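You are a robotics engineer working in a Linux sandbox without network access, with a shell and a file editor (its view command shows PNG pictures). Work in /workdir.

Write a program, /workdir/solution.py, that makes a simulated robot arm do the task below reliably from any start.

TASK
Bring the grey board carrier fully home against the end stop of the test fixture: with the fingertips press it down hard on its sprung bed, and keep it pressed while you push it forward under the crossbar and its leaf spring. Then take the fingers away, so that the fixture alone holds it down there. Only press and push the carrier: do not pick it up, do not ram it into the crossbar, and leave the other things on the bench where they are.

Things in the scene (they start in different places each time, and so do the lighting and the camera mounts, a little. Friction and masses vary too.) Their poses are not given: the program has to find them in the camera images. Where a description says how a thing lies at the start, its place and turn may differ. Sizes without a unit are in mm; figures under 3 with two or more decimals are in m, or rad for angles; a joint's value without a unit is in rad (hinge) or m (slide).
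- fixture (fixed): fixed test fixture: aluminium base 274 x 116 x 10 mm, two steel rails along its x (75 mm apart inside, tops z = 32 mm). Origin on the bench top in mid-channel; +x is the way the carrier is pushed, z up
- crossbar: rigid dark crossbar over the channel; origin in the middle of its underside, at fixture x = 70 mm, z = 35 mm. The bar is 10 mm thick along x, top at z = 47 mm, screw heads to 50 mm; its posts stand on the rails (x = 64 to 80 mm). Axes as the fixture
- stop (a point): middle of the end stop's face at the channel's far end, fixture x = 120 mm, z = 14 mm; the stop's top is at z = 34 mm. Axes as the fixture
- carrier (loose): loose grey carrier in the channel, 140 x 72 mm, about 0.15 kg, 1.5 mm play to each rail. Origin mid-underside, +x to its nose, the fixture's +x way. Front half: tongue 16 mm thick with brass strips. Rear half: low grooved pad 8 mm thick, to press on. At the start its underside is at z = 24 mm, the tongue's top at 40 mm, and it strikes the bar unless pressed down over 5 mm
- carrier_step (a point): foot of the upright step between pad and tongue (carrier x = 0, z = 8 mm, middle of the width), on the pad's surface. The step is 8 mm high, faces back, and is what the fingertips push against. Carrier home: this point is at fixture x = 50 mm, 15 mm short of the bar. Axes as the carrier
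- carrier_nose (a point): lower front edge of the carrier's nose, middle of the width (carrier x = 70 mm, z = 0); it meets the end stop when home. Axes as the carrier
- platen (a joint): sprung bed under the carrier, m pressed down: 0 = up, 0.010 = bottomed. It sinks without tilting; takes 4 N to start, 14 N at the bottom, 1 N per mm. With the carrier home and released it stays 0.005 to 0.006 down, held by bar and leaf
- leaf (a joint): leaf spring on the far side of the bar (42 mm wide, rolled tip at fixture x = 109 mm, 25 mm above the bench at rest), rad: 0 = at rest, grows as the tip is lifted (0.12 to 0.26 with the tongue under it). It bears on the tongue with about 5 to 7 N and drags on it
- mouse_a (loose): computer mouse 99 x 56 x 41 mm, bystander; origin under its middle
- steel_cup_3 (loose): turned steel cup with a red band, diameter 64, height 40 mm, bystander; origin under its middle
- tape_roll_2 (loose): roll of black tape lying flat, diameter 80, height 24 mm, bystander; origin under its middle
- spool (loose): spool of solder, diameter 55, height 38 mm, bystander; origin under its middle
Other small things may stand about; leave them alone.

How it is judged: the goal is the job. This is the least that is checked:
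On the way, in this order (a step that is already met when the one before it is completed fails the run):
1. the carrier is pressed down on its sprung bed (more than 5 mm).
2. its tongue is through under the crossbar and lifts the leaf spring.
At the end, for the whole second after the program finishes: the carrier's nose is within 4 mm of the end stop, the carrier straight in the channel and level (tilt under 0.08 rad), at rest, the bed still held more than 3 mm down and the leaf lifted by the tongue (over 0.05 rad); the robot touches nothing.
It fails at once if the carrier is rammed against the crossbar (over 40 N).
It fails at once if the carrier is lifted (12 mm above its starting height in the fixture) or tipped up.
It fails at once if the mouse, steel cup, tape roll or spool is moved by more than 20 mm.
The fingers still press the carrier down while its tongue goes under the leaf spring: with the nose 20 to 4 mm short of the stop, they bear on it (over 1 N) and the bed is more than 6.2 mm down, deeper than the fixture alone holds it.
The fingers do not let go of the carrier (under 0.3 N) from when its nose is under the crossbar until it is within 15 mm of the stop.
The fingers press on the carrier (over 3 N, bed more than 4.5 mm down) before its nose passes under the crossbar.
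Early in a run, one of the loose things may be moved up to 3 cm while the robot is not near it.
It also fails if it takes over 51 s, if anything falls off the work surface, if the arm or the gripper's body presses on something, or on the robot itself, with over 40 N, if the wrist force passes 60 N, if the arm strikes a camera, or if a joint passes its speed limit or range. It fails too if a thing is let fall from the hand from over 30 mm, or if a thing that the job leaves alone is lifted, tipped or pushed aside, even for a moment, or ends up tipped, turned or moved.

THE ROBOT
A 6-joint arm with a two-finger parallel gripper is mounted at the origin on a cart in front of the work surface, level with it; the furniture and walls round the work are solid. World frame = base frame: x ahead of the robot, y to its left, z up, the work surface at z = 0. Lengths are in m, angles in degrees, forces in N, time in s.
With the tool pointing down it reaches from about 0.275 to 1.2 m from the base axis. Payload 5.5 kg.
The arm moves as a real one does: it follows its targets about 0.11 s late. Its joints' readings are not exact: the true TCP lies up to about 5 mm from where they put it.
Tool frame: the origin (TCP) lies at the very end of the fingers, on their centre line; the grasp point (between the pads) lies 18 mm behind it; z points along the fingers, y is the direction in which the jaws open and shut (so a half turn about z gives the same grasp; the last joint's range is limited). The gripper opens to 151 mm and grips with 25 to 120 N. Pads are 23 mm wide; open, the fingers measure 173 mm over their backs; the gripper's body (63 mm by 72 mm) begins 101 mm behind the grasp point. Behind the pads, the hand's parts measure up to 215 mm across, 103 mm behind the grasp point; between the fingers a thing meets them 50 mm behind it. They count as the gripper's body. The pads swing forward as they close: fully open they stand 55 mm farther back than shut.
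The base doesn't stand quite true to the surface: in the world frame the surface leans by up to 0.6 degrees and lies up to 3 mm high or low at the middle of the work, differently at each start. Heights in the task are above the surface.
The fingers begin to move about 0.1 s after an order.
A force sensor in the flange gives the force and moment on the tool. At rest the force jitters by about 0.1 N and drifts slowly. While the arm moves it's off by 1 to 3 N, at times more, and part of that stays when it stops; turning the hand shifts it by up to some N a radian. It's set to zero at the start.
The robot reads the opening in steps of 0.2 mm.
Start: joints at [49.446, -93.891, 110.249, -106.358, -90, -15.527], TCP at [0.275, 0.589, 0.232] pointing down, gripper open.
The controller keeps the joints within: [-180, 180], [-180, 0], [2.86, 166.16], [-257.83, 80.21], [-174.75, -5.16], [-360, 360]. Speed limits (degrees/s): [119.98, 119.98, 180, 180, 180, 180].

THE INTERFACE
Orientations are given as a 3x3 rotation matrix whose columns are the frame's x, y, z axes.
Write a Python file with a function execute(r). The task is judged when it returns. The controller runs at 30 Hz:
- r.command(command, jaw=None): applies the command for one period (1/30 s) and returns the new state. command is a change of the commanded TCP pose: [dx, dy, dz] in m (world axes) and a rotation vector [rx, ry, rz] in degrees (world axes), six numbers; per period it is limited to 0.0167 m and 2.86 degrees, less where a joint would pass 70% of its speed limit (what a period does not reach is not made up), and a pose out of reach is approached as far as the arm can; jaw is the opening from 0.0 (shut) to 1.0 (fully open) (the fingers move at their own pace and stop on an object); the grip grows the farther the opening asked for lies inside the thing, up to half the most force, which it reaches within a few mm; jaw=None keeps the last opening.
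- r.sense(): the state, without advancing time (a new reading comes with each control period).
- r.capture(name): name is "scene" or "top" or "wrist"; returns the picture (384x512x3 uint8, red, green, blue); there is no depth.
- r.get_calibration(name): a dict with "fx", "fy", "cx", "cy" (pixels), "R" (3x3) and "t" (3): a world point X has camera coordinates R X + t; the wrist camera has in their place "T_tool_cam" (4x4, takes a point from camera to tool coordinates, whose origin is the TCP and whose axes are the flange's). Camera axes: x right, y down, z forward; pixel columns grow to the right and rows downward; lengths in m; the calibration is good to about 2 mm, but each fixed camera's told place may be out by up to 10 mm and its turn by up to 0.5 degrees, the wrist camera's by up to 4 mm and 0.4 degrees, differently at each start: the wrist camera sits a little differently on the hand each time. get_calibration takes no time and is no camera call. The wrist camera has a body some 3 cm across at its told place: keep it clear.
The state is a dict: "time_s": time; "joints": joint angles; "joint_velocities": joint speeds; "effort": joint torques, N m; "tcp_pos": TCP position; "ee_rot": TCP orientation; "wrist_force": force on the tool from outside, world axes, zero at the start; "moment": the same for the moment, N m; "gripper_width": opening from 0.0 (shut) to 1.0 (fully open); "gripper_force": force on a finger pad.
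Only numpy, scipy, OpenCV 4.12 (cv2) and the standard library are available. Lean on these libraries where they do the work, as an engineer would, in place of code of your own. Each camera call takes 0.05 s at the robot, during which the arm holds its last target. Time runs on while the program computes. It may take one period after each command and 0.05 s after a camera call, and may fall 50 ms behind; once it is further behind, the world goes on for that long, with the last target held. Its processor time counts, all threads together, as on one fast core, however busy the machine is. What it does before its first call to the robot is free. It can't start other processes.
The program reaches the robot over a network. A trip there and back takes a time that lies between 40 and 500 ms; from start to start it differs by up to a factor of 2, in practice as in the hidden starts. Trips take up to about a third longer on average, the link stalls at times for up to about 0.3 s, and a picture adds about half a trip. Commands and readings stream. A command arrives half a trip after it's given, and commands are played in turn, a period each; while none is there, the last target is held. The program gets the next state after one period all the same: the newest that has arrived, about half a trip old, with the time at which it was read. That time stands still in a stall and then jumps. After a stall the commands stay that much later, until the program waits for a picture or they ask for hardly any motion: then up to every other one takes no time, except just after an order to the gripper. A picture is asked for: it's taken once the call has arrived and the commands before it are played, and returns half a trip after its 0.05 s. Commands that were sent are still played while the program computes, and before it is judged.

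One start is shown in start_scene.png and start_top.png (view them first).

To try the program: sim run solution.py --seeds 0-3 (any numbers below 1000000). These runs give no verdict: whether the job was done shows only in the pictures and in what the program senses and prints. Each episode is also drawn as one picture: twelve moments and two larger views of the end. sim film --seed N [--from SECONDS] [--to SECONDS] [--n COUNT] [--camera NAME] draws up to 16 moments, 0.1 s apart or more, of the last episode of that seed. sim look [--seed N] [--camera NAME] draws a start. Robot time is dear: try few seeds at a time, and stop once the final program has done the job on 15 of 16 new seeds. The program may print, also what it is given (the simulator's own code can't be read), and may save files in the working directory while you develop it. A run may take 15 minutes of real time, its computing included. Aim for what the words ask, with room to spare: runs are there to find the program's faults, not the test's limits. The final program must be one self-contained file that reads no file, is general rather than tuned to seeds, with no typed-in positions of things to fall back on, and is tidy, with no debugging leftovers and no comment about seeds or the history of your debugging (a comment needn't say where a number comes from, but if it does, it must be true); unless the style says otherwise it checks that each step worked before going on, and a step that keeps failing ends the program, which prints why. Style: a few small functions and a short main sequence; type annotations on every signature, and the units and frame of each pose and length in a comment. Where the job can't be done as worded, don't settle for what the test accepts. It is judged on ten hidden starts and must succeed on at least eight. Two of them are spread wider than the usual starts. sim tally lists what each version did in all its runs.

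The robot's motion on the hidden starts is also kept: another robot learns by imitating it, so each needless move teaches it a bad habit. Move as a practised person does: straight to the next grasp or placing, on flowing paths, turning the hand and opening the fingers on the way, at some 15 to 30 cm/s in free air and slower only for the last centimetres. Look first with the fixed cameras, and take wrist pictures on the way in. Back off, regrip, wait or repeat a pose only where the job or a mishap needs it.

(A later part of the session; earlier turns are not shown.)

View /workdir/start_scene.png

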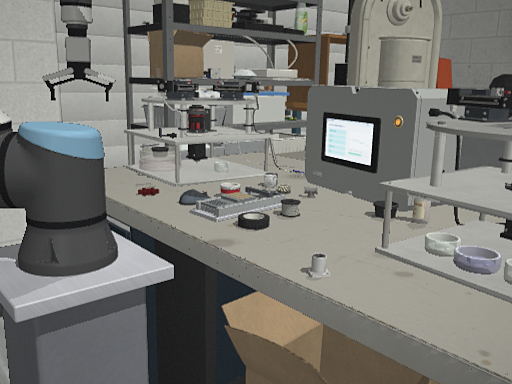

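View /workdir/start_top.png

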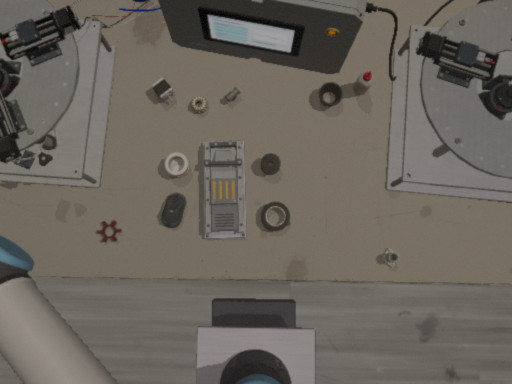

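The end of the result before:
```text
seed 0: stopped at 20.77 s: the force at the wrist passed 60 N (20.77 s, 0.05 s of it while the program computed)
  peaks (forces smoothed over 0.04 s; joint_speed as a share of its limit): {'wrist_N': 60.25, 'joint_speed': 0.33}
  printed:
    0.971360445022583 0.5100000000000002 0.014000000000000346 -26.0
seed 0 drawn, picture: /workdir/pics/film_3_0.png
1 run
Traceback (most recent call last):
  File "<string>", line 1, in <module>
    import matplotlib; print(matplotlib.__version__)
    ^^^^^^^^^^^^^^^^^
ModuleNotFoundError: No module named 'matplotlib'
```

```bash
cd /workdir; cat > show.py <<'E'
import pickle,numpy as np,cv2
np.set_printoptions(precision=2,suppress=True,linewidth=200)
D=pickle.load(open('d/p1.pk','rb')); ex=D['ex']; ey=np.cross([0,0,1],ex); F=np.array([ex,ey,[0,0,1]]); o=D['land']*[1,1,0]
print(len(D['log']),len(D['pics']))
for i,(c,s) in enumerate(D['log']):
    if i>195 and (i%5==0 or i>len(D['log'])-20) or (i<195 and i%10==0): print(i,round(s['time_s'],2),F@(c-o)*1e3,F@(s['tcp_pos']-o)*1e3,F@s['wrist_force'],F@s['moment'],round(s['gripper_width'],3))
im=[p[0][...,::-1] for p in D['pics']][:4]
cv2.imwrite('m.png',cv2.resize(np.vstack([np.hstack(im[:2]),np.hstack(im[2:4])]),None,fx=1.5,fy=1.5))
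E
python show.py
```

View /workdir/m.png

```text
565 4
0 0.33 [-401.28  413.77  232.01] [-401.28  413.77  232.02] [-0.09  0.08  0.04] [0.   0.01 0.01] 0.999
10 0.67 [-397.36  409.73  231.21] [-401.23  413.76  232.02] [-0.18  0.09  0.1 ] [ 0.    0.01 -0.  ] 0.982
20 0.98 [-378.04  389.8   227.26] [-397.71  410.1   231.28] [-0.49  0.27 -0.45] [0.05 0.04 0.  ] 0.662
30 1.32 [-338.35  348.88  219.15] [-378.65  390.43  227.34] [-0.51  0.51 -0.3 ] [ 0.06  0.02 -0.  ] 0.277
40 1.66 [-280.45  289.18  207.32] [-339.49  350.25  219.48] [1.82 1.05 0.59] [ 0.07  0.01 -0.02] 0.0
50 2.01 [-211.38  217.96  193.2 ] [-284.44  293.61  208.3 ] [3.72 1.01 0.33] [ 0.16  0.02 -0.02] -0.0
60 2.36 [-140.79  145.17  178.77] [-213.25  220.34  193.75] [ 5.3  -0.26 -0.45] [-0.03 -0.21 -0.05] 0.0
70 2.67 [-78.64  81.09 166.07] [-146.14  151.12  179.98] [ 8.42 -1.43 -0.61] [-0.1  -0.3  -0.07] 0.0
80 3.01 [-32.99  34.02 156.74] [-83.18  86.09 167.06] [ 9.06 -5.82  0.2 ] [-0.19 -0.36 -0.08] 0.0
90 3.36 [ -7.71   7.95 151.58] [-34.3   35.51 157.02] [10.94 -6.33 -0.6 ] [-0.25 -0.4  -0.1 ] 0.0
100 3.67 [ -0.21   0.22 150.04] [ -9.66   9.99 151.98] [10.66 -6.28 -0.34] [-0.28 -0.4  -0.12] 0.0
110 4.0 [ -0.   0. 150.] [ -0.61   0.62 150.12] [10.23 -6.14 -0.2 ] [-0.26 -0.38 -0.12] -0.0
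120 4.73 [ -0.     0.   142.69] [  0.  -0. 150.] [10.72 -5.99 -0.17] [-0.21 -0.36 -0.12] -0.0
130 5.07 [ -0.    -0.   109.05] [  0.19   0.04 144.01] [11.2  -6.63  0.14] [-0.24 -0.37 -0.12] -0.0
140 5.41 [-0.   -0.   90.16] [  0.04   0.01 111.15] [10.22 -5.97 -0.84] [-0.24 -0.36 -0.12] 0.0
150 5.74 [-0. -0. 90.] [-0.17 -0.03 90.6 ] [11.35 -6.3   0.05] [-0.23 -0.39 -0.11] -0.0
160 6.46 [-0.  -0.  81.6] [ 0.    0.   89.94] [10.87 -6.24  0.05] [-0.23 -0.36 -0.12] 0.0
170 6.8 [-0.  -0.  58.4] [ 0.14  0.03 81.39] [10.61 -6.57  0.47] [-0.24 -0.36 -0.11] 0.0
180 7.12 [-0. -0. 50.] [-0.11 -0.02 59.98] [10.44 -6.    0.3 ] [-0.22 -0.35 -0.14] 0.0
190 7.81 [-0.   -0.   49.74] [ 0.  0. 50.] [11.22 -6.31 -0.09] [-0.23 -0.38 -0.12] -0.0
200 8.16 [-0.   -0.   48.44] [ 0.01  0.   49.65] [11.09 -6.26  0.04] [-0.22 -0.39 -0.12] 0.0
205 8.32 [-0.   -0.   47.79] [ 0.    0.   49.05] [11.12 -6.74  0.37] [-0.24 -0.38 -0.12] 0.0
210 8.5 [-0.   -0.   47.14] [-0.    0.   48.41] [11.03 -6.16  0.25] [-0.24 -0.37 -0.12] 0.0
215 8.66 [-0.   -0.   46.49] [ 0.   -0.   47.83] [10.95 -6.6  -0.07] [-0.24 -0.38 -0.13] 0.0
220 8.78 [-0.   -0.   45.84] [-0.   -0.   47.34] [11.13 -6.1   0.09] [-0.24 -0.38 -0.13] 0.0
225 8.98 [-0.   -0.   45.19] [ 0.    0.   46.57] [10.8  -6.59  0.44] [-0.24 -0.38 -0.13] 0.0
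230 9.15 [-0.   -0.   44.54] [ 0.    0.   45.92] [10.91 -6.48  0.21] [-0.24 -0.37 -0.11] 0.0
235 9.33 [-0.   -0.   43.89] [ 0.  -0.  45.2] [10.92 -6.26  0.24] [-0.23 -0.38 -0.11] -0.0
240 9.45 [-0.   -0.   43.24] [ 0.   -0.   44.74] [10.86 -6.35  0.17] [-0.25 -0.37 -0.13] 0.0
245 9.66 [-0.   -0.   42.59] [-0.01 -0.   43.94] [11.11 -6.72  0.14] [-0.24 -0.37 -0.13] 0.0
250 9.8 [-0.   -0.   41.94] [ 0.01 -0.   43.47] [10.97 -6.46  0.14] [-0.25 -0.38 -0.12] 0.0
255 9.97 [-0.   -0.   41.29] [-0.   -0.   42.83] [10.74 -6.82  0.06] [-0.25 -0.38 -0.12] 0.0
260 10.16 [-0.   -0.   40.64] [-0.    0.   42.08] [10.86 -6.11  0.3 ] [-0.23 -0.38 -0.12] 0.0
265 10.32 [-0.   -0.   39.99] [-0.   -0.   41.46] [11.07 -6.65  0.25] [-0.24 -0.37 -0.12] 0.0
270 10.49 [-0.   -0.   39.34] [-0.   -0.   40.78] [10.96 -6.42  0.09] [-0.24 -0.38 -0.11] 0.0
275 10.63 [-0.   -0.   38.69] [ 0.   -0.   40.23] [11.15 -6.42  0.38] [-0.23 -0.38 -0.12] 0.0
280 10.83 [-0.   -0.   38.04] [ 0.   -0.   39.44] [10.82 -6.44  0.34] [-0.22 -0.38 -0.11] 0.0
285 10.97 [-0.   -0.   37.39] [-0.   -0.   38.92] [10.81 -6.14  0.21] [-0.23 -0.37 -0.13] 0.0
290 11.16 [-0.   -0.   36.74] [ 0.    0.   38.18] [10.5  -6.42 -0.03] [-0.24 -0.36 -0.11] -0.0
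295 11.33 [-0.   -0.   36.09] [-0.   -0.   37.49] [10.57 -6.6  -0.12] [-0.24 -0.36 -0.12] 0.0
300 11.5 [-0.   -0.   35.44] [-0.   -0.   36.84] [10.64 -6.35 -0.34] [-0.24 -0.36 -0.11] 0.0
305 11.65 [-0.   -0.   34.79] [-0.    0.   36.26] [10.75 -6.19  0.32] [-0.23 -0.37 -0.12] 0.0
310 11.82 [-0.   -0.   34.14] [ 0.   -0.   35.58] [10.75 -6.26  1.34] [-0.2  -0.3  -0.12] 0.0
315 11.97 [-0.   -0.   33.49] [ 0.03  0.01 35.05] [10.25 -6.52  2.05] [-0.26  0.04 -0.12] 0.0
320 12.13 [-0.   -0.   32.84] [ 0.05  0.02 34.46] [ 9.77 -6.44  2.66] [-0.27  0.11 -0.11] 0.0
325 12.32 [-0.   -0.   32.19] [ 0.09  0.03 33.77] [ 9.38 -6.23  3.43] [-0.27  0.2  -0.12] 0.0
330 12.5 [-0.   -0.   31.54] [ 0.12  0.04 33.09] [ 9.32 -6.15  4.42] [-0.27  0.29 -0.11] 0.0
335 12.65 [-0.   -0.   30.89] [ 0.14  0.04 32.52] [ 9.11 -6.21  4.94] [-0.27  0.36 -0.12] 0.0
340 12.78 [-0.   -0.   30.24] [ 0.15  0.05 32.02] [ 8.79 -6.22  5.47] [-0.27  0.41 -0.12] 0.0
345 12.98 [-0.   -0.   29.59] [ 0.19  0.06 31.28] [ 8.82 -6.53  6.31] [-0.28  0.5  -0.11] 0.0
350 13.15 [-0.   -0.   28.94] [ 0.22  0.07 30.66] [ 8.86 -6.42  6.79] [-0.28  0.58 -0.13] 0.0
355 13.33 [-0.   -0.   28.29] [ 0.25  0.07 29.97] [ 8.11 -6.72  7.37] [-0.31  0.69 -0.11] 0.0
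360 13.49 [-0.   -0.   27.64] [ 0.27  0.08 29.38] [ 7.49 -6.63  8.05] [-0.3   0.76 -0.12] 0.0
365 13.63 [-0.   -0.   26.99] [ 0.29  0.08 28.84] [ 7.65 -6.74  8.49] [-0.33  0.85 -0.13] 0.0
370 13.82 [-0.   -0.   26.74] [ 0.29  0.08 28.11] [ 7.31 -6.68  9.27] [-0.33  1.01 -0.12] 0.0
375 13.97 [-0.   -0.   26.49] [ 0.35  0.1  27.56] [ 6.96 -6.75 10.26] [-0.33  0.99 -0.12] 0.0
380 14.17 [-0.   -0.   26.24] [ 0.36  0.1  27.09] [ 6.93 -6.39 10.4 ] [-0.32  1.09 -0.12] 0.0
385 14.32 [-0.   -0.   25.99] [ 0.36  0.1  26.86] [ 6.92 -6.49 10.46] [-0.35  1.14 -0.13] 0.0
390 14.47 [-0.   -0.   25.74] [ 0.35  0.1  26.66] [ 6.89 -6.72 10.77] [-0.35  1.18 -0.14] 0.0
395 14.67 [-0.   -0.   25.49] [ 0.36  0.1  26.37] [ 6.77 -6.83 11.03] [-0.35  1.25 -0.11] 0.0
400 14.82 [-0.   -0.   25.24] [ 0.41  0.11 26.13] [ 6.92 -6.62 11.2 ] [-0.34  1.15 -0.12] 0.0
405 14.99 [-0.   -0.   24.99] [ 0.41  0.11 25.9 ] [ 6.98 -6.6  11.35] [-0.35  1.21 -0.12] 0.0
410 15.16 [-0.   -0.   24.74] [ 0.41  0.11 25.66] [ 6.57 -6.79 11.55] [-0.36  1.27 -0.12] 0.0
415 15.32 [-0.   -0.   24.49] [ 0.42  0.11 25.42] [ 5.89 -6.94 13.55] [-0.41  1.6  -0.12] 0.0
420 15.5 [-0.   -0.   24.24] [ 0.6   0.14 25.36] [ 5.19 -7.32 17.22] [-0.47  1.94 -0.12] 0.0
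425 15.65 [-0.   -0.   23.99] [ 0.8   0.18 25.3 ] [ 4.07 -7.52 21.57] [-0.58  2.48 -0.14] 0.0
430 15.79 [-0.   -0.   23.74] [ 0.95  0.2  25.24] [ 2.84 -7.27 24.99] [-0.65  2.94 -0.15] 0.0
435 16.0 [-0.   -0.   23.69] [ 1.18  0.25 25.16] [ 0.91 -7.62 30.69] [-0.75  3.62 -0.14] 0.0
440 16.51 [-0.  -0.  23.7] [ 1.4   0.29 25.11] [-0.5  -7.86 34.29] [-0.84  4.12 -0.15] 0.0
445 16.68 [-0.   -0.   24.32] [ 1.4   0.29 25.1 ] [-0.39 -7.86 34.42] [-0.84  4.12 -0.13] 0.0
450 16.82 [-0.   -0.   25.45] [ 1.39  0.29 25.12] [ 0.21 -7.77 33.32] [-0.78  3.9  -0.15] 0.0
455 17.01 [ 0.8  -0.   25.69] [ 1.25  0.25 25.39] [11.65 -5.91 11.47] [ 0.01 -0.61 -0.17] 0.0
460 17.18 [ 4.8  -0.   25.69] [ 1.21  0.24 26.27] [11.8  -5.49 10.89] [ 0.08 -0.77 -0.15] 0.0
465 17.34 [ 8.8  -0.   25.69] [ 1.5   0.22 26.3 ] [ 6.95 -5.6  10.61] [ 0.1   1.14 -0.12] 0.0
470 17.5 [12.8  -0.   25.69] [ 4.38  0.14 26.14] [ 6.81 -6.61 10.7 ] [-0.23  1.15 -0.13] 0.0
475 17.65 [16.8  -0.   25.69] [ 7.97  0.13 26.14] [ 6.75 -6.32 10.31] [-0.26  1.17 -0.14] 0.0
480 17.85 [20.8  -0.   25.69] [12.77  0.13 26.13] [ 6.69 -5.86 10.53] [-0.23  1.17 -0.13] 0.0
485 17.99 [24.8  -0.   25.69] [16.17  0.13 26.14] [ 6.6  -6.14 11.07] [-0.22  1.14 -0.13] 0.0
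490 18.16 [28.8  -0.   25.69] [20.16  0.12 26.13] [ 6.79 -6.43 10.56] [-0.24  1.14 -0.13] 0.0
495 18.34 [32.8  -0.   25.69] [24.57  0.13 26.14] [ 7.   -6.73 10.99] [-0.25  1.15 -0.13] 0.0
500 18.52 [36.8  -0.   25.69] [28.77  0.13 26.14] [ 6.75 -6.54 10.99] [-0.23  1.16 -0.13] 0.0
505 18.68 [40.8  -0.   25.69] [32.34  0.12 26.14] [ 6.8  -6.12 10.78] [-0.23  1.16 -0.13] 0.0
510 18.85 [44.8  -0.   25.69] [36.36  0.13 26.14] [ 6.76 -6.28 10.7 ] [-0.24  1.14 -0.13] 0.0
515 19.02 [48.8  -0.   25.69] [40.36  0.12 26.14] [ 7.08 -6.76 10.52] [-0.24  1.13 -0.13] 0.0
520 19.18 [52.8  -0.   25.69] [44.16  0.12 26.14] [ 6.38 -6.13 10.94] [-0.23  1.16 -0.13] 0.0
525 19.33 [56.8  -0.   25.69] [47.65  0.11 25.95] [ 5.12 -6.74  8.93] [-0.2   1.69 -0.11] 0.0
530 19.49 [60.8  -0.   25.69] [51.42  0.1  25.92] [ 5.85 -6.32  9.54] [-0.22  1.66 -0.1 ] 0.0
535 19.66 [64.8  -0.   25.69] [55.35  0.1  25.89] [ 3.46 -5.69  8.02] [-0.12  2.33 -0.08] -0.0
540 19.82 [68.8  -0.   25.69] [58.91  0.07 25.6 ] [ 3.41 -6.52  7.13] [-0.16  2.4  -0.12] -0.0
545 19.98 [72.8  -0.   25.69] [62.48  0.08 25.57] [ 3.67 -6.33  7.23] [-0.1   2.41 -0.09] -0.0
546 20.01 [73.6  -0.   25.69] [63.27  0.08 25.57] [ 3.42 -5.83  6.85] [-0.09  2.41 -0.09] -0.0
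547 20.08 [74.4  -0.   25.69] [65.07  0.09 25.57] [ 3.44 -5.67  6.68] [-0.04  2.41 -0.1 ] -0.0
548 20.12 [75.2  -0.   25.69] [65.87  0.09 25.57] [ 3.65 -5.89  7.12] [-0.04  2.38 -0.09] -0.0
549 20.15 [76.   -0.   25.69] [66.68  0.09 25.57] [ 4.03 -6.06  7.32] [-0.02  2.37 -0.1 ] -0.0
550 20.18 [76.8  -0.   25.69] [67.47  0.1  25.57] [ 3.76 -5.93  7.1 ] [-0.02  2.35 -0.11] -0.0
551 20.22 [77.6  -0.   25.69] [68.27  0.1  25.57] [ 3.3  -6.19  7.2 ] [-0.02  2.42 -0.09] -0.0
552 20.25 [78.4  -0.   25.69] [69.08  0.1  25.58] [ 4.08 -5.85  6.63] [ 0.01  2.16 -0.09] -0.0
553 20.27 [79.2  -0.   25.69] [69.72  0.11 25.6 ] [ 5.21 -6.09  6.44] [ 0.01  1.92 -0.09] -0.0
554 20.31 [80.   -0.   25.69] [70.59  0.11 25.63] [ 4.79 -5.44  6.55] [ 0.03  1.89 -0.08] -0.0
555 20.33 [80.8  -0.   25.69] [71.21  0.11 25.64] [ 5.1  -5.7   6.65] [ 0.04  1.89 -0.09] -0.0
556 20.35 [81.6  -0.   25.69] [71.62  0.11 25.65] [ 4.8  -5.91  6.59] [ 0.03  1.91 -0.1 ] -0.0
557 20.38 [82.4  -0.   25.69] [72.43  0.12 25.66] [ 5.11 -5.75  6.62] [ 0.05  1.91 -0.09] -0.0
558 20.41 [83.2  -0.   25.69] [73.03  0.12 25.66] [ 4.68 -5.42  6.63] [ 0.05  1.9  -0.08] -0.0
559 20.43 [84.   -0.   25.69] [73.43  0.12 25.66] [ 5.08 -5.55  6.37] [ 0.07  1.91 -0.09] -0.0
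560 20.46 [84.8  -0.   25.69] [74.23  0.12 25.66] [ 4.82 -5.49  6.45] [ 0.07  1.91 -0.09] -0.0
561 20.52 [85.6  -0.   25.69] [75.63  0.13 25.66] [ 4.69 -5.72  6.68] [ 0.11  1.92 -0.08] -0.0
562 20.55 [85.65 -0.   25.69] [76.43  0.13 25.66] [ 4.95 -5.61  6.42] [ 0.11  1.92 -0.07] -0.0
563 20.61 [85.7  -0.   25.69] [77.83  0.13 25.66] [ 5.06 -5.12  6.43] [ 0.15  1.93 -0.07] -0.0
564 20.64 [85.75 -0.   25.69] [78.57  0.12 25.64] [-2.29 -7.47 10.25] [-0.61  5.14 -0.06] 0.0
```

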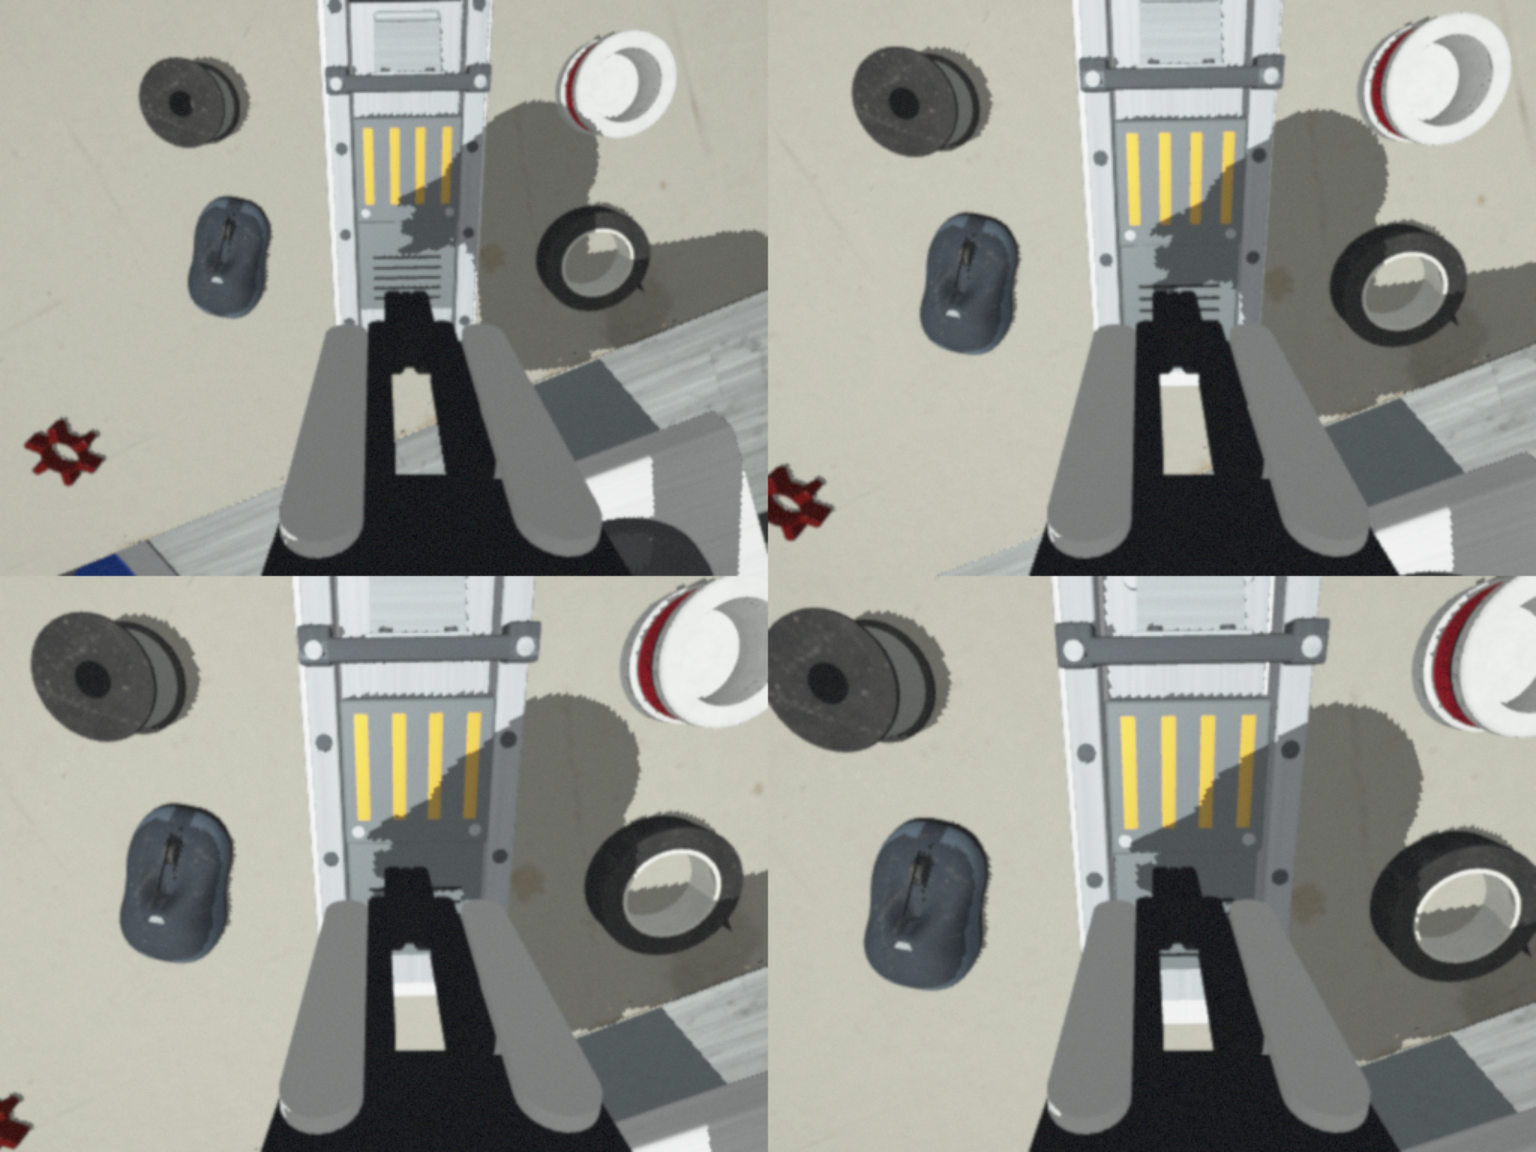

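```bash
cd /workdir; cat > rect.py <<'E'
import pickle,numpy as np,cv2
D=pickle.load(open('d/p1.pk','rb')); ex=D['ex']; ey=np.cross([0,0,1],ex); o=D['land']*[1,1,0]
c=D['cal']['wrist']; out=[]
for (im,s),z in zip(D['pics'],[.0435,.0435,.0435,.0332]):
    T=np.eye(4);T[:3,:3]=s['ee_rot'];T[:3,3]=s['tcp_pos'];T=np.linalg.inv(T@c['T_tool_cam'])
    V,U=np.meshgrid(np.arange(0.06,-0.06,-0.00025),np.arange(0.17,-0.06,-0.00025))
    P=(o+U[...,None]*ex+V[...,None]*ey+[0,0,z])@T[:3,:3].T+T[:3,3]
    r=cv2.remap(im,(P[...,0]/P[...,2]*c['fx']+c['cx']).astype('f'),(P[...,1]/P[...,2]*c['fy']+c['cy']).astype('f'),cv2.INTER_CUBIC)[...,::-1].copy()
    for k in range(0,920,40): cv2.line(r,(0,k),(15,k),(0,0,255)); cv2.putText(r,str(170-k//4),(16,k+4),0,0.35,(0,0,255))
    out.append(r)
cv2.imwrite('m.png',np.hstack(out))
z=[cv2.resize(p[0][175:265,225:315,::-1],None,fx=8,fy=8,interpolation=cv2.INTER_NEAREST) for p in (D['pics'][0],D['pics'][3])]
cv2.imwrite('z.png',np.clip(np.hstack(z)*1.0,0,255)**0.6*9)
T=np.linalg.inv(c['T_tool_cam'])
for p in ([.0115,.011,0],[.0115,-.011,0],[.0115,0,-.02]):
    q=T[:3,:3]@p+T[:3,3]; print(q[0]/q[2]*c['fx']+c['cx'],q[1]/q[2]*c['fy']+c['cy'])
print(D['pics'][3][0][188:204,262:282,1])
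E
python rect.py
```

View /workdir/m.png

View /workdir/z.png

```text
282.1789877698384 190.9171406342514
252.78477291481144 190.9284431941044
268.40690047378206 201.22113591055384
[[83 84 82 83 87 84 86 85 85 83 86 84 84 85 84 82 82 86 85 86]
 [85 83 82 83 85 83 87 84 84 88 87 84 87 86 83 84 84 86 84 84]
 [86 82 84 84 83 80 84 81 82 83 87 85 79 82 83 82 85 83 85 85]
 [85 82 85 85 86 86 82 87 86 86 86 81 84 86 87 84 85 83 82 85]
 [79 82 81 78 85 85 80 83 83 83 84 81 81 83 82 80 83 77 81 79]
 [63 66 65 70 82 80 76 74 75 73 77 77 80 75 67 64 67 62 68 60]
 [47 40 41 50 61 65 57 47 52 51 51 59 69 60 43 39 38 44 39 41]
 [24 23 29 31 42 46 32 39 35 29 30 46 43 38 34 33 20 37 20 26]
 [25 27 26 30 32 33 31 36 27 29 22 27 33 28 29 29 28 22 26 34]
 [27 31 23 27 35 27 27 28 32 20 24 24 28 28 23 31 18 23 27 25]
 [29 19 31 26 23 32 27 26 30 27 29 31 28 34 26 27 29 25 28 26]
 [33 25 30 25 24 20 28 29 32 29 31 24 29 27 25 29 30 28 24 29]
 [31 21 27 31 31 30 21 25 23 23 27 26 10 27 30 34 31 27 34 28]
 [26 19 24 27 29 30 26 31 29 30 30 24 28 28 29 28 17 30 24 27]
 [30 27 25 26 30 27 10 30 29 20 21 23 25 26 26 17 29 29 24 25]
 [26 17 36 29 28 22 24 28 14 27 26 25 27 31 27 30 20 24 23 29]]
[ WARN:0@0.246] global loadsave.cpp:1063 imwrite_ Unsupported depth image for selected encoder is fallbacked to CV_8U.
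```

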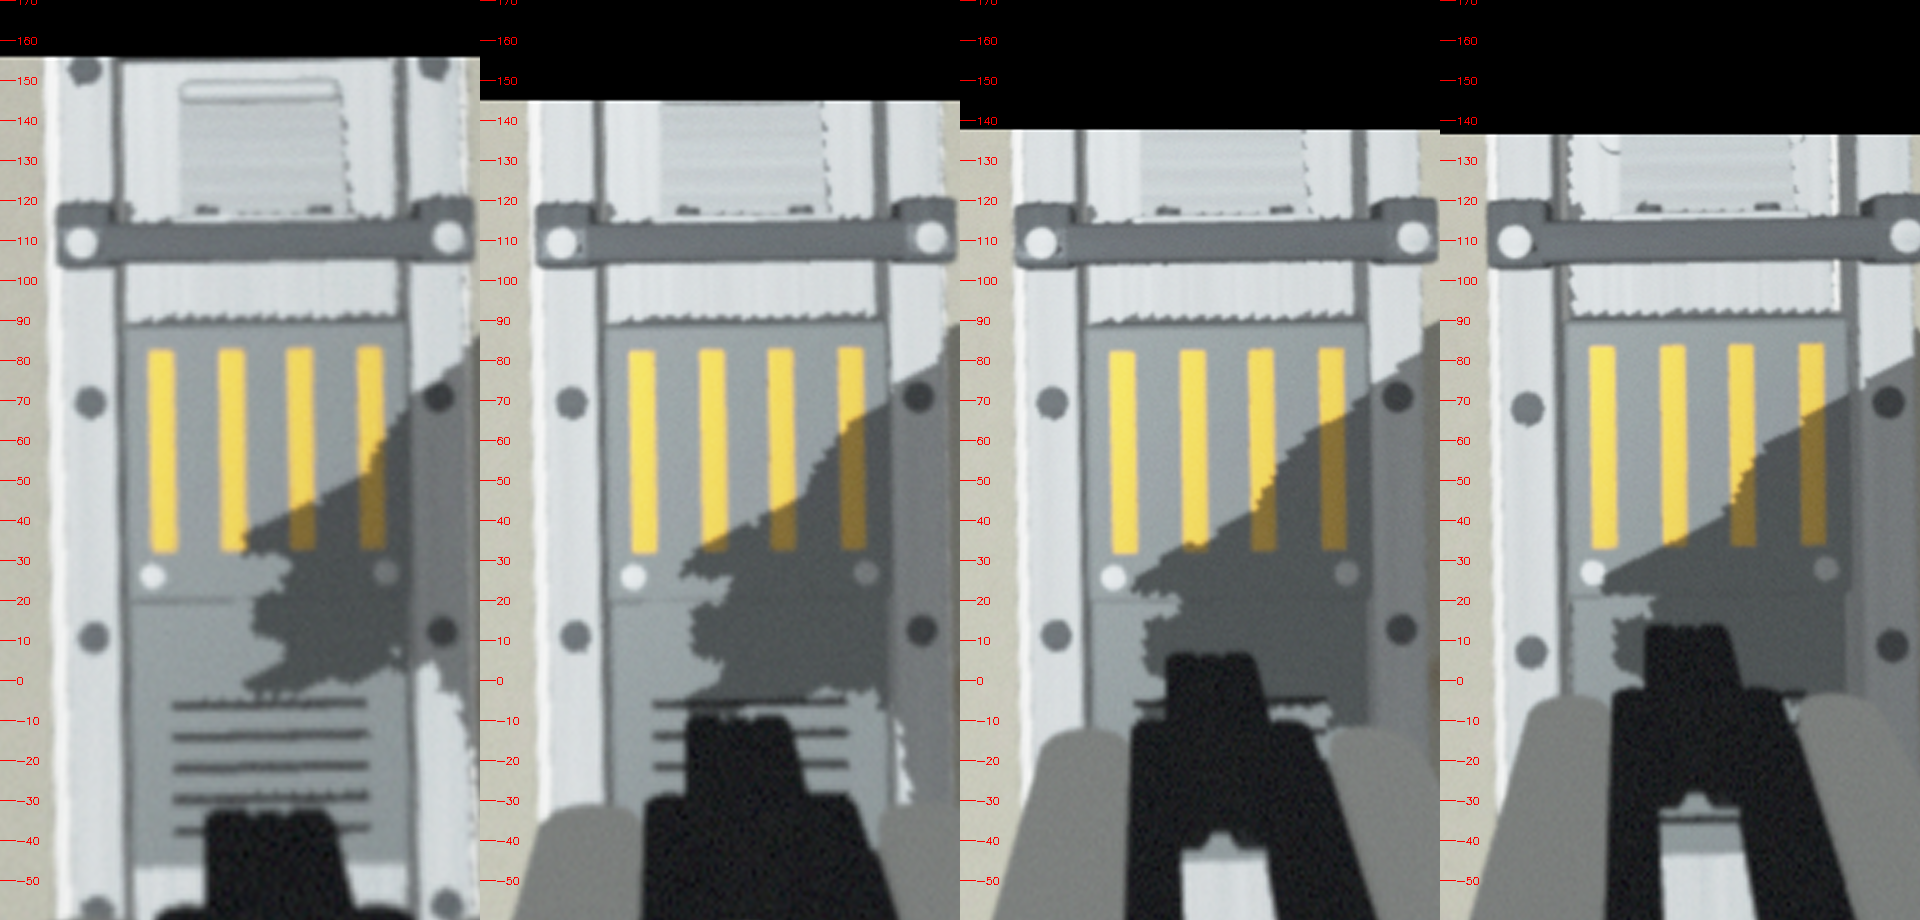

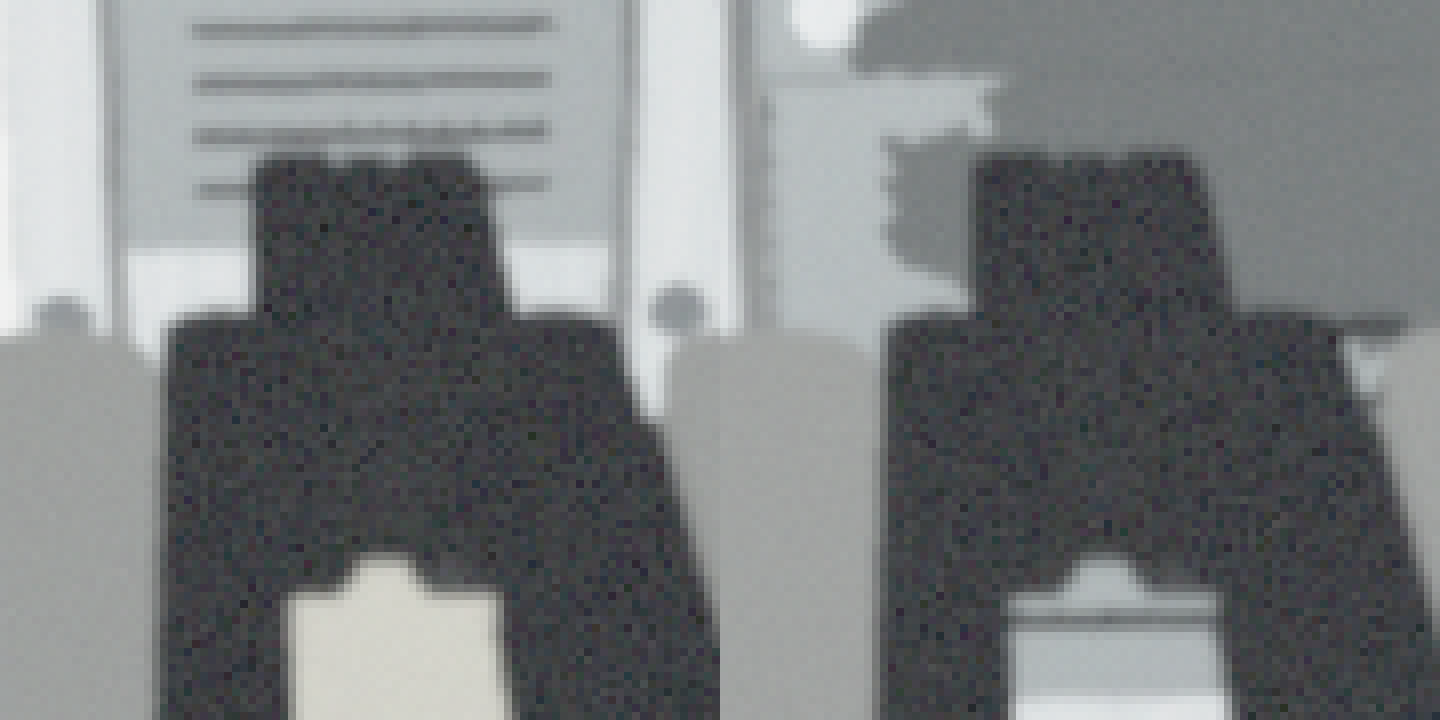

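```bash
cd /workdir; cat > solution.py <<'E'
"""Press the board carrier down on its sprung bed and push it home under the crossbar.

Lengths are in m, forces in N, times in s and angles in rad unless a name says degrees.
A pose is a 4x4 matrix that takes points from its own frame to the world (robot base) frame.
The fixture frame has its origin on the bench in mid-channel, +x the way of the push, z up.
"""
from typing import Any, Callable, NamedTuple

import cv2
import numpy as np
from scipy.optimize import least_squares
from scipy.spatial.transform import Rotation
from scipy.special import expit

cv2.setNumThreads(1)
Array = np.ndarray
PERIOD = 1 / 30  # s

# Fixture frame, m.
BAR_X, BAR_Z = 0.070, 0.050  # midway between the tops of the crossbar's two screw heads
SCREW_Y, SCREW_RADIUS = 0.045, 0.004
PAD_Z, TONGUE_Z = 0.032, 0.040  # the carrier's two top faces with the bed up
STEP_HOME_X = 0.050  # the carrier's step with the nose against the end stop
LOOK_FROM = (-0.045, 0.0, 0.125)  # TCP place from which the wrist camera sees strips and bar
CLEAR_Z = 0.100  # TCP height after letting go

# Brass strips in the carrier frame (origin at the step), m.
STRIP_X, STRIP_LENGTH, STRIP_WIDTH, STRIP_PITCH = 0.038, 0.051, 0.0065, 0.0175

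# Shut fingertips in the tool frame, m.
TIP_FRONT = 0.0115  # x of the face that pushes the step
TIP_OUTLINE = 0.0096  # x of their front outline, as the wrist camera sees it in the plane z = 0
TIP_HALF_WIDTH = 0.0105

# Pressing and pushing.
STEP_GAP = 0.004  # m between fingertips and step on landing
BED_RATE, BED_TRAVEL = 1000.0, 0.010  # N/m, m
BED_PRELOAD = 1.6  # N on the fingertips as the loaded bed starts to sink
PRESS_DEPTH = 0.0085  # m; short of bottoming, where the stiff arm would wedge the carrier
STOP_FORCE = 17.0  # N along the channel, well above the drag of bed and leaf
HOME_TOLERANCE = 0.003  # m
ATTEMPTS = 3


class StepFailed(Exception):
    """A step of the job did not have the expected result."""


class View(NamedTuple):
    """One picture and the camera that took it."""
    brass: Array  # per pixel: how yellow it is, whether lit or shaded
    shade: Array  # per pixel: log brightness
    lens: Array  # 3x3 camera matrix, pixels
    pose: Array  # camera pose in the world


class Pattern(NamedTuple):
    """A flat mark in the xy plane of its own frame."""
    name: str
    channel: str  # the field of View in which it shows
    half_size: tuple[float, float]  # m along x and y
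    draw: Callable[[Array, Array], Array]  # its value at x, y (m)


# ---------------------------------------------------------------- geometry

def pose_at(x: float, y: float, z: float, yaw: float = 0.0) -> Array:
    """Pose shifted by x, y, z (m) and turned by yaw (rad) about z."""
    pose = np.eye(4)
    pose[:3, :3] = Rotation.from_euler("z", yaw).as_matrix()
    pose[:3, 3] = x, y, z
    return pose


def to_world(frame: Array, point: Any) -> Array:
    """World coordinates (m) of a point given in a frame (m)."""
    return frame[:3, :3] @ point + frame[:3, 3]


def to_frame(frame: Array, point: Array) -> Array:
    """Coordinates in a frame (m) of a world point (m)."""
    return frame[:3, :3].T @ (point - frame[:3, 3])


# ---------------------------------------------------------------- vision

def inside(distance: Array, half_width: float) -> Array:
    """1 within half_width (m) of zero and 0 beyond, with an edge as soft as a picture's."""
    return expit((half_width - np.abs(distance)) / 0.0005)


def draw_strips(x: Array, y: Array) -> Array:
    """The four brass strips; x, y (m) from their common centre."""
    from_strip = np.abs(np.abs(y) - STRIP_PITCH) - STRIP_PITCH / 2
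    return inside(x, STRIP_LENGTH / 2) * inside(from_strip, STRIP_WIDTH / 2)


def draw_bar(x: Array, y: Array) -> Array:
    """The dark crossbar with its posts and bright screw heads; x, y (m) from its middle."""
    from_screw = np.abs(y) - SCREW_Y
    dark = np.maximum(inside(x, 0.005) * inside(y, SCREW_Y),
                      inside(x - 0.002, 0.008) * inside(from_screw, 0.007))
    return inside(np.hypot(x, from_screw), SCREW_RADIUS) - dark


def draw_tips(x: Array, y: Array) -> Array:
    """The black fingertips; x, y (m) from the middle of their front outline."""
    return -inside(np.maximum(x, 0.0), 0.0) * 0 - expit(-x / 0.0005) * inside(y, TIP_HALF_WIDTH)


STRIPS = Pattern("brass strips", "brass", (0.032, 0.035), draw_strips)
BAR = Pattern("crossbar", "shade", (0.009, 0.051), draw_bar)
TIPS = Pattern("fingertips", "shade", (0.004, 0.015), draw_tips)


def grid(half_size: Any, cell: float) -> list[Array]:
    """x and y (m) of a centred grid; x runs along the rows."""
    nx, ny = np.round(np.divide(half_size, cell))
    return np.meshgrid(np.arange(-nx, nx + 1) * cell, np.arange(-ny, ny + 1) * cell)


def rectify(view: View, channel: str, plane: Array, half_size: Any, cell: float) -> Array:
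    """A channel of the picture resampled on grid(half_size, cell) in the xy plane of a pose."""
    x, y = grid(half_size, cell)
    to_pixel = view.lens @ (np.linalg.inv(view.pose) @ plane)[:3, [0, 1, 3]]
    u, v, w = (row[0] * x + row[1] * y + row[2] for row in to_pixel)
    return cv2.remap(getattr(view, channel), np.float32(u / w), np.float32(v / w),
                     cv2.INTER_LINEAR, borderMode=cv2.BORDER_REPLICATE)


def search(view: View, pattern: Pattern, guess: Array, reach: tuple[float, float],
           turns_deg: Any, cell: float) -> tuple[float, Array]:
    """Best correlation and pose of a pattern within reach (m, along x and y) of a guessed pose."""
    scene = rectify(view, pattern.channel, guess, np.add(pattern.half_size, reach), cell)
    x, y = grid(pattern.half_size, cell)
    best = (-1.0, guess)
    for yaw in np.radians(turns_deg):
        c, s = np.cos(yaw), np.sin(yaw)
        template = np.float32(pattern.draw(c * x + s * y, c * y - s * x))
        scores = cv2.matchTemplate(scene, template, cv2.TM_CCOEFF_NORMED)
        _, score, _, peak = cv2.minMaxLoc(scores)
        if score > best[0]:
            dx, dy = (peak - (np.array(scores.shape[::-1]) - 1) / 2) * cell
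            best = (score, guess @ pose_at(dx, dy, 0.0, yaw))
    return best


def refine(view: View, pattern: Pattern, guess: Array, free: list[int]) -> Array:
    """Sub-pixel pose of a pattern; free picks the unknowns among x, y, z and yaw."""
    cell = 0.001  # m
    template = pattern.draw(*grid(pattern.half_size, cell)).ravel()
    template = (template - template.mean()) / template.std()

    def pose(unknowns: Array) -> Array:
        change = np.zeros(4)
        change[free] = unknowns - 1.0  # unknowns start at 1 to give diff_step a scale
        return guess @ pose_at(*(change * [0.001, 0.001, 0.005, 0.02]))

    def mismatch(unknowns: Array) -> Array:
        seen = rectify(view, pattern.channel, pose(unknowns), pattern.half_size, cell).ravel()
        return (seen - seen.mean()) / (seen.std() + 1e-6) - template

    return pose(least_squares(mismatch, np.ones(len(free)), diff_step=0.1, max_nfev=10).x)


def require(pattern: Pattern, match: tuple[float, Array]) -> Array:
    """The pose of a match, if it is a convincing one."""
    score, pose = match
    if score < 0.5:
        raise StepFailed(f"cannot see the {pattern.name} (correlation {score:.2f})")
    return pose


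def take_view(r: Any, name: str) -> View:
    """Take a picture; for the wrist camera the arm must be at rest."""
    rgb = np.float32(r.capture(name))
    calibration = r.get_calibration(name)
    lens = np.array([[calibration["fx"], 0, calibration["cx"]],
                     [0, calibration["fy"], calibration["cy"]], [0, 0, 1]])
    if name == "wrist":
        pose = tool_pose(r.sense()) @ calibration["T_tool_cam"]
    else:
        pose = np.linalg.inv(np.vstack([np.c_[calibration["R"], calibration["t"]], [0, 0, 0, 1]]))
    red, green, blue = cv2.split(rgb)
    grey = (red + green + blue) / 3
    return View((np.minimum(red, green) - blue) / (grey + 10), np.log(grey + 10), lens, pose)


def tool_pose(state: dict) -> Array:
    """The TCP's pose in the world, as the robot reads it."""
    return np.vstack([np.c_[state["ee_rot"], state["tcp_pos"]], [0, 0, 0, 1]])


def search_bar(view: View, strips: Array, cell: float) -> tuple[float, Array]:
    """Look for the crossbar along the channel ahead of the strips' pose."""
    guess = strips @ pose_at(0.068, 0.0, BAR_Z - TONGUE_Z)
    return search(view, BAR, guess, (0.036, 0.004), [0], cell)


def find_fixture_roughly(top: View) -> Array:
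    """The fixture's pose from the top camera, good to about 2 cm."""
    bench = pose_at(0.58, 0.0, TONGUE_Z)  # middle of the area searched
    strips = require(STRIPS, search(top, STRIPS, bench, (0.28, 0.36), range(-90, 90, 6), 0.003))
    strips = refine(top, STRIPS, strips, [0, 1, 3])
    either_way = [search_bar(top, strips @ pose_at(0, 0, 0, yaw), 0.001) for yaw in (0, np.pi)]
    bar = require(BAR, max(either_way, key=lambda match: match[0]))
    return bar @ pose_at(-BAR_X, 0.0, -BAR_Z)


def take_wrist_view(r: Any) -> View:
    """A wrist picture, its camera pose corrected so that the fingertips are seen where they are."""
    view = take_view(r, "wrist")
    tips = tool_pose(r.sense()) @ pose_at(TIP_OUTLINE, 0.0, 0.0)
    seen = require(TIPS, search(view, TIPS, tips, (0.009, 0.009), [0], 0.0005))
    seen = refine(view, TIPS, seen, [0, 1])
    return view._replace(pose=pose_at(*(tips - seen)[:3, 3]) @ view.pose)


def find_fixture(wrist: View, rough: Array) -> Array:
    """The fixture's pose from close by: its height from the strips' size, the rest from the bar."""
    guess = rough @ pose_at(0.0, 0.0, TONGUE_Z)
    strips = require(STRIPS, search(wrist, STRIPS, guess, (0.06, 0.03), [-4, 0, 4], 0.001))
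    strips = refine(wrist, STRIPS, strips, [0, 1, 2, 3])
    bar = refine(wrist, BAR, require(BAR, search_bar(wrist, strips, 0.001)), [0, 1, 3])
    return bar @ pose_at(-BAR_X, 0.0, -BAR_Z)


def find_step(wrist: View, fixture: Array) -> float:
    """Fixture x (m) of the carrier's step, from the front ends of the two outer strips.

    Those ends stay in sight beside the leaf spring when the carrier is home.
    """
    half_size, cell, middle = (0.075, 0.030), 0.00025, 0.050  # m
    x, y = grid(half_size, cell)
    brass = rectify(wrist, "brass", fixture @ pose_at(middle, 0.0, TONGUE_Z), half_size, cell)
    profile = brass[np.abs(np.abs(y[:, 0]) - 1.5 * STRIP_PITCH) < 0.0015].mean(axis=0)
    low, high = np.percentile(profile, [20, 90])
    if high - low < 0.2:
        raise StepFailed("cannot see the carrier in the channel")
    front = middle + x[0, profile > (low + high) / 2].max()
    return float(front - STRIP_LENGTH / 2 - STRIP_X)


# ---------------------------------------------------------------- motion

class Arm:
    """Streams commands and keeps track of the commanded TCP place (world frame, m)."""

    def __init__(self, r: Any) -> None:
        self.r = r
        self.state = r.sense()
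        self.target = np.array(self.state["tcp_pos"])
        self.speed = 0.0  # m/s, of the last command

    def step(self, target: Array, turn_deg: Any = (0.0, 0.0, 0.0)) -> None:
        """Command a world place (m) and a turn (world rotation vector) with the fingers shut."""
        self.state = self.r.command(np.r_[target - self.target, turn_deg], 0.0)
        self.speed = float(np.linalg.norm(target - self.target)) / PERIOD
        self.target = target

    def step_towards(self, goal: Array, top_speed: float, end_speed: float = 0.0) -> bool:
        """One period straight towards a world goal (m), gathering and shedding speed (m/s) evenly.

        Returns whether the goal has been commanded.
        """
        acceleration = 0.5  # m/s^2
        distance = float(np.linalg.norm(goal - self.target))
        gain = acceleration * PERIOD
        braking = np.sqrt(end_speed ** 2 + 2 * acceleration * distance + gain ** 2) - gain
        stride = PERIOD * min(top_speed, self.speed + gain, max(braking, end_speed, gain / 2))
        arrived = distance <= stride
        self.step(goal if arrived else self.target + (goal - self.target) * stride / distance)
        return arrived

    def move(self, goal: Array, top_speed: float, end_speed: float = 0.0) -> None:
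        """Go straight to a world goal (m); speeds in m/s."""
        while not self.step_towards(goal, top_speed, end_speed):
            pass

    def fly(self, goal: Array, orientation: Array) -> None:
        """Go to a world goal (m) through free air, turning to a world orientation on the way."""
        start = self.target
        turn = Rotation.from_matrix(orientation @ self.state["ee_rot"].T).as_rotvec(degrees=True)
        cruise = max(np.linalg.norm(goal - start) / 0.27, np.linalg.norm(turn) / 60, 0.1)  # s
        shares = np.convolve(np.ones(round(cruise / PERIOD)), np.hanning(20)[1:-1])
        for share in shares / shares.sum():
            self.step(self.target + (goal - start) * share, turn * share)

    def settle(self) -> None:
        """Let the arm catch up with its target before a wrist picture."""
        for _ in range(4):
            self.step(self.target)

    def read(self, frame: Array) -> tuple[Array, Array]:
        """The TCP place (m) and the untared wrist force (N) last read, in a frame."""
        return to_frame(frame, self.state["tcp_pos"]), frame[:3, :3].T @ self.state["wrist_force"]


def press(arm: Arm, fixture: Array, step_x: float) -> Array:
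    """Land on the pad just behind the step (fixture x, m) and press the bed down.

    Readings come late, so the target never leads them by more than the bed can give.
    Returns the force sensor's offset (fixture axes, N).
    """
    x = step_x - STEP_GAP - TIP_FRONT
    highest_pad = PAD_Z + 0.004  # fixture z, given the error of the camera's mount
    in_air = [arm.read(fixture)[1]]
    for _ in range(round(8.0 / PERIOD)):
        place, force = arm.read(fixture)
        if place[2] > TONGUE_Z + 0.005:
            in_air.append(force)
        offset = np.median(in_air[-8:], axis=0)
        depth = np.clip(((force - offset)[2] - BED_PRELOAD) / BED_RATE, 0.0, BED_TRAVEL)
        pad_z = place[2] + depth  # or higher than the pad, while nothing is felt
        if place[2] < TONGUE_Z + 0.005 and depth > 0.002 and pad_z > PAD_Z + 0.006:
            raise StepFailed("the fingertips met something above the carrier's pad")
        if depth > PRESS_DEPTH - 0.0012:
            arm.move(to_world(fixture, (x, 0.0, pad_z - PRESS_DEPTH)), 0.02)
            return offset
        if pad_z < PAD_Z - 0.010:
            break
        if to_frame(fixture, arm.target)[2] > TONGUE_Z + 0.0051:
            arm.step_towards(to_world(fixture, (x, 0.0, TONGUE_Z + 0.005)), 0.18, 0.025)
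        else:
            z = min(pad_z, highest_pad) - PRESS_DEPTH
            arm.step_towards(to_world(fixture, (x, 0.0, z)), 0.025)
    raise StepFailed("the sprung bed was not felt under the fingertips")


def push(arm: Arm, fixture: Array, offset: Array) -> None:
    """Slide the pressed carrier along the channel until the end stop is felt.

    offset is the force sensor's (fixture axes, N). Over the last millimetres the target leads
    the readings only a little, which bounds the force on the stop however late they come.
    """
    home = STEP_HOME_X - TIP_FRONT  # fixture x of the TCP
    lead, least_speed = 0.0012, 0.0008  # m, m/s
    z = to_frame(fixture, arm.target)[2]
    while True:
        place, force = arm.read(fixture)
        x = to_frame(fixture, arm.target)[0]
        if (offset - force)[0] > STOP_FORCE:
            break
        if place[0] > home + 0.008 or x > home + 0.012:
            raise StepFailed("the end stop was not felt")
        goal = max(home - 0.0025, place[0] + lead, x + least_speed * PERIOD)
        arm.step_towards(to_world(fixture, (goal, 0.0, z)), 0.06)
    if place[0] < home - 0.006:
        raise StepFailed(f"the carrier jammed {1000 * (home - place[0]):.0f} mm short of the stop")


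def let_go(arm: Arm, fixture: Array) -> None:
    """Ease the push off and lift the fingers clear, without dragging the carrier back."""
    x = min(arm.read(fixture)[0][0], to_frame(fixture, arm.target)[0])
    _, y, z = to_frame(fixture, arm.target)
    arm.move(to_world(fixture, (x, y, z + 0.001)), 0.03, 0.03)
    arm.move(to_world(fixture, (x - 0.001, y, z + 0.010)), 0.06, 0.06)
    arm.move(to_world(fixture, (x - 0.005, y, CLEAR_Z)), 0.20)


def seat_carrier(r: Any) -> None:
    """Look, press, push and let go; repeat only if the carrier is then not seen to be home."""
    rough = find_fixture_roughly(take_view(r, "top"))
    arm = Arm(r)
    arm.fly(to_world(rough, LOOK_FROM), rough[:3, :3] @ np.diag([1.0, -1.0, -1.0]))
    arm.settle()
    wrist = take_wrist_view(r)
    fixture = find_fixture(wrist, rough)
    step_x = find_step(wrist, fixture)
    for _ in range(ATTEMPTS):
        try:
            push(arm, fixture, press(arm, fixture, step_x))
        except StepFailed as mishap:
            print(f"Backing off: {mishap}")
        let_go(arm, fixture)
        arm.settle()
        step_x = find_step(take_wrist_view(r), fixture)
        if step_x > STEP_HOME_X - HOME_TOLERANCE:
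            print(f"Carrier home: its step is seen at fixture x = {1000 * step_x:.1f} mm")
            return
    raise StepFailed(f"the carrier is not home after {ATTEMPTS} attempts")


def execute(r: Any) -> None:
    """Do the job, or print why it could not be done."""
    try:
        seat_carrier(r)
    except StepFailed as failure:
        print(f"Giving up: {failure}")
E
sed -i 's/return -inside(np.maximum(x, 0.0), 0.0) \* 0 - expit/return -expit/' solution.py
cat > off.py <<'E'
import pickle,numpy as np,time, solution as S
np.set_printoptions(precision=2,suppress=True,linewidth=200)
D=pickle.load(open('d/p1.pk','rb'))
class R:
    def capture(s,n): return D['top'] if n=='top' else D['pics'][s.i][0]
    def get_calibration(s,n): return D['cal'][n]
    def sense(s): return D['pics'][s.i][1]
r=R()
def d(p): return p[:3,3]*1e3, round(np.degrees(np.arctan2(p[1,0],p[0,0])),2)
rq=S.require
def req(p,m): print('   ',p.name,round(m[0],2),end=''); return rq(p,m)
S.require=req
t=time.time(); ro=S.find_fixture_roughly(S.take_view(r,'top')); print(d(ro),time.time()-t)
for r.i in range(3):
    t=time.time(); w=S.take_wrist_view(r); f=S.find_fixture(w,ro); sx=S.find_step(w,f); print(d(f),sx,time.time()-t,(w.pose-S.take_view(r,'wrist').pose)[:3,3]*1e3)
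    st=S.refine(w,S.STRIPS,f@S.pose_at(sx+S.STRIP_X,0,.04),[0,1,2,3]); print('  strips',d(np.linalg.inv(f)@st),'bar free z',d(np.linalg.inv(f)@S.refine(w,S.BAR,f@S.pose_at(.07,0,.05),[0,1,2,3])))
    print('  stop tcp', S.to_frame(f,D['log'][564][1]['tcp_pos'])*1e3,'bottom',S.to_frame(f,D['log'][412][1]['tcp_pos'])*1e3)
E
python off.py
```

```text
    brass strips 0.95    crossbar 0.84(array([490.96,  22.11,   0.  ]), np.float64(-24.96)) 0.04232048988342285
    fingertips 0.96    brass strips 0.98    crossbar 0.88(array([488.73,  19.23,   0.69]), np.float64(-25.09)) -0.020499999999999994 0.022043704986572266 [ 1.99  1.81 -0.  ]
  strips (array([17.81,  0.03, 39.88]), np.float64(-0.01)) bar free z (array([70.16, -0.17, 46.1 ]), np.float64(0.03))
  stop tcp [38.06  4.14 24.95] bottom [-40.1    5.37  24.87]
    fingertips 0.86    brass strips 0.99    crossbar 0.85(array([489.01,  18.8 ,   1.18]), np.float64(-25.0)) -0.020499999999999994 0.01929640769958496 [ 2.56  1.52 -0.  ]
  strips (array([17.95,  0.11, 40.2 ]), np.float64(-0.08)) bar free z (array([70.17, -0.16, 46.64]), np.float64(-0.0))
  stop tcp [37.63  4.35 24.46] bottom [-40.53   5.7   24.38]
    fingertips 0.98    brass strips 0.99    crossbar 0.84(array([487.8 ,  19.3 ,   1.73]), np.float64(-25.03)) -0.020249999999999994 0.022258520126342773 [ 1.52  1.88 -0.  ]
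  strips (array([18.06, -0.05, 40.11]), np.float64(-0.04)) bar free z (array([70.13, -0.08, 47.54]), np.float64(-0.04))
  stop tcp [38.92  4.43 23.91] bottom [-39.23   5.74  23.83]
```

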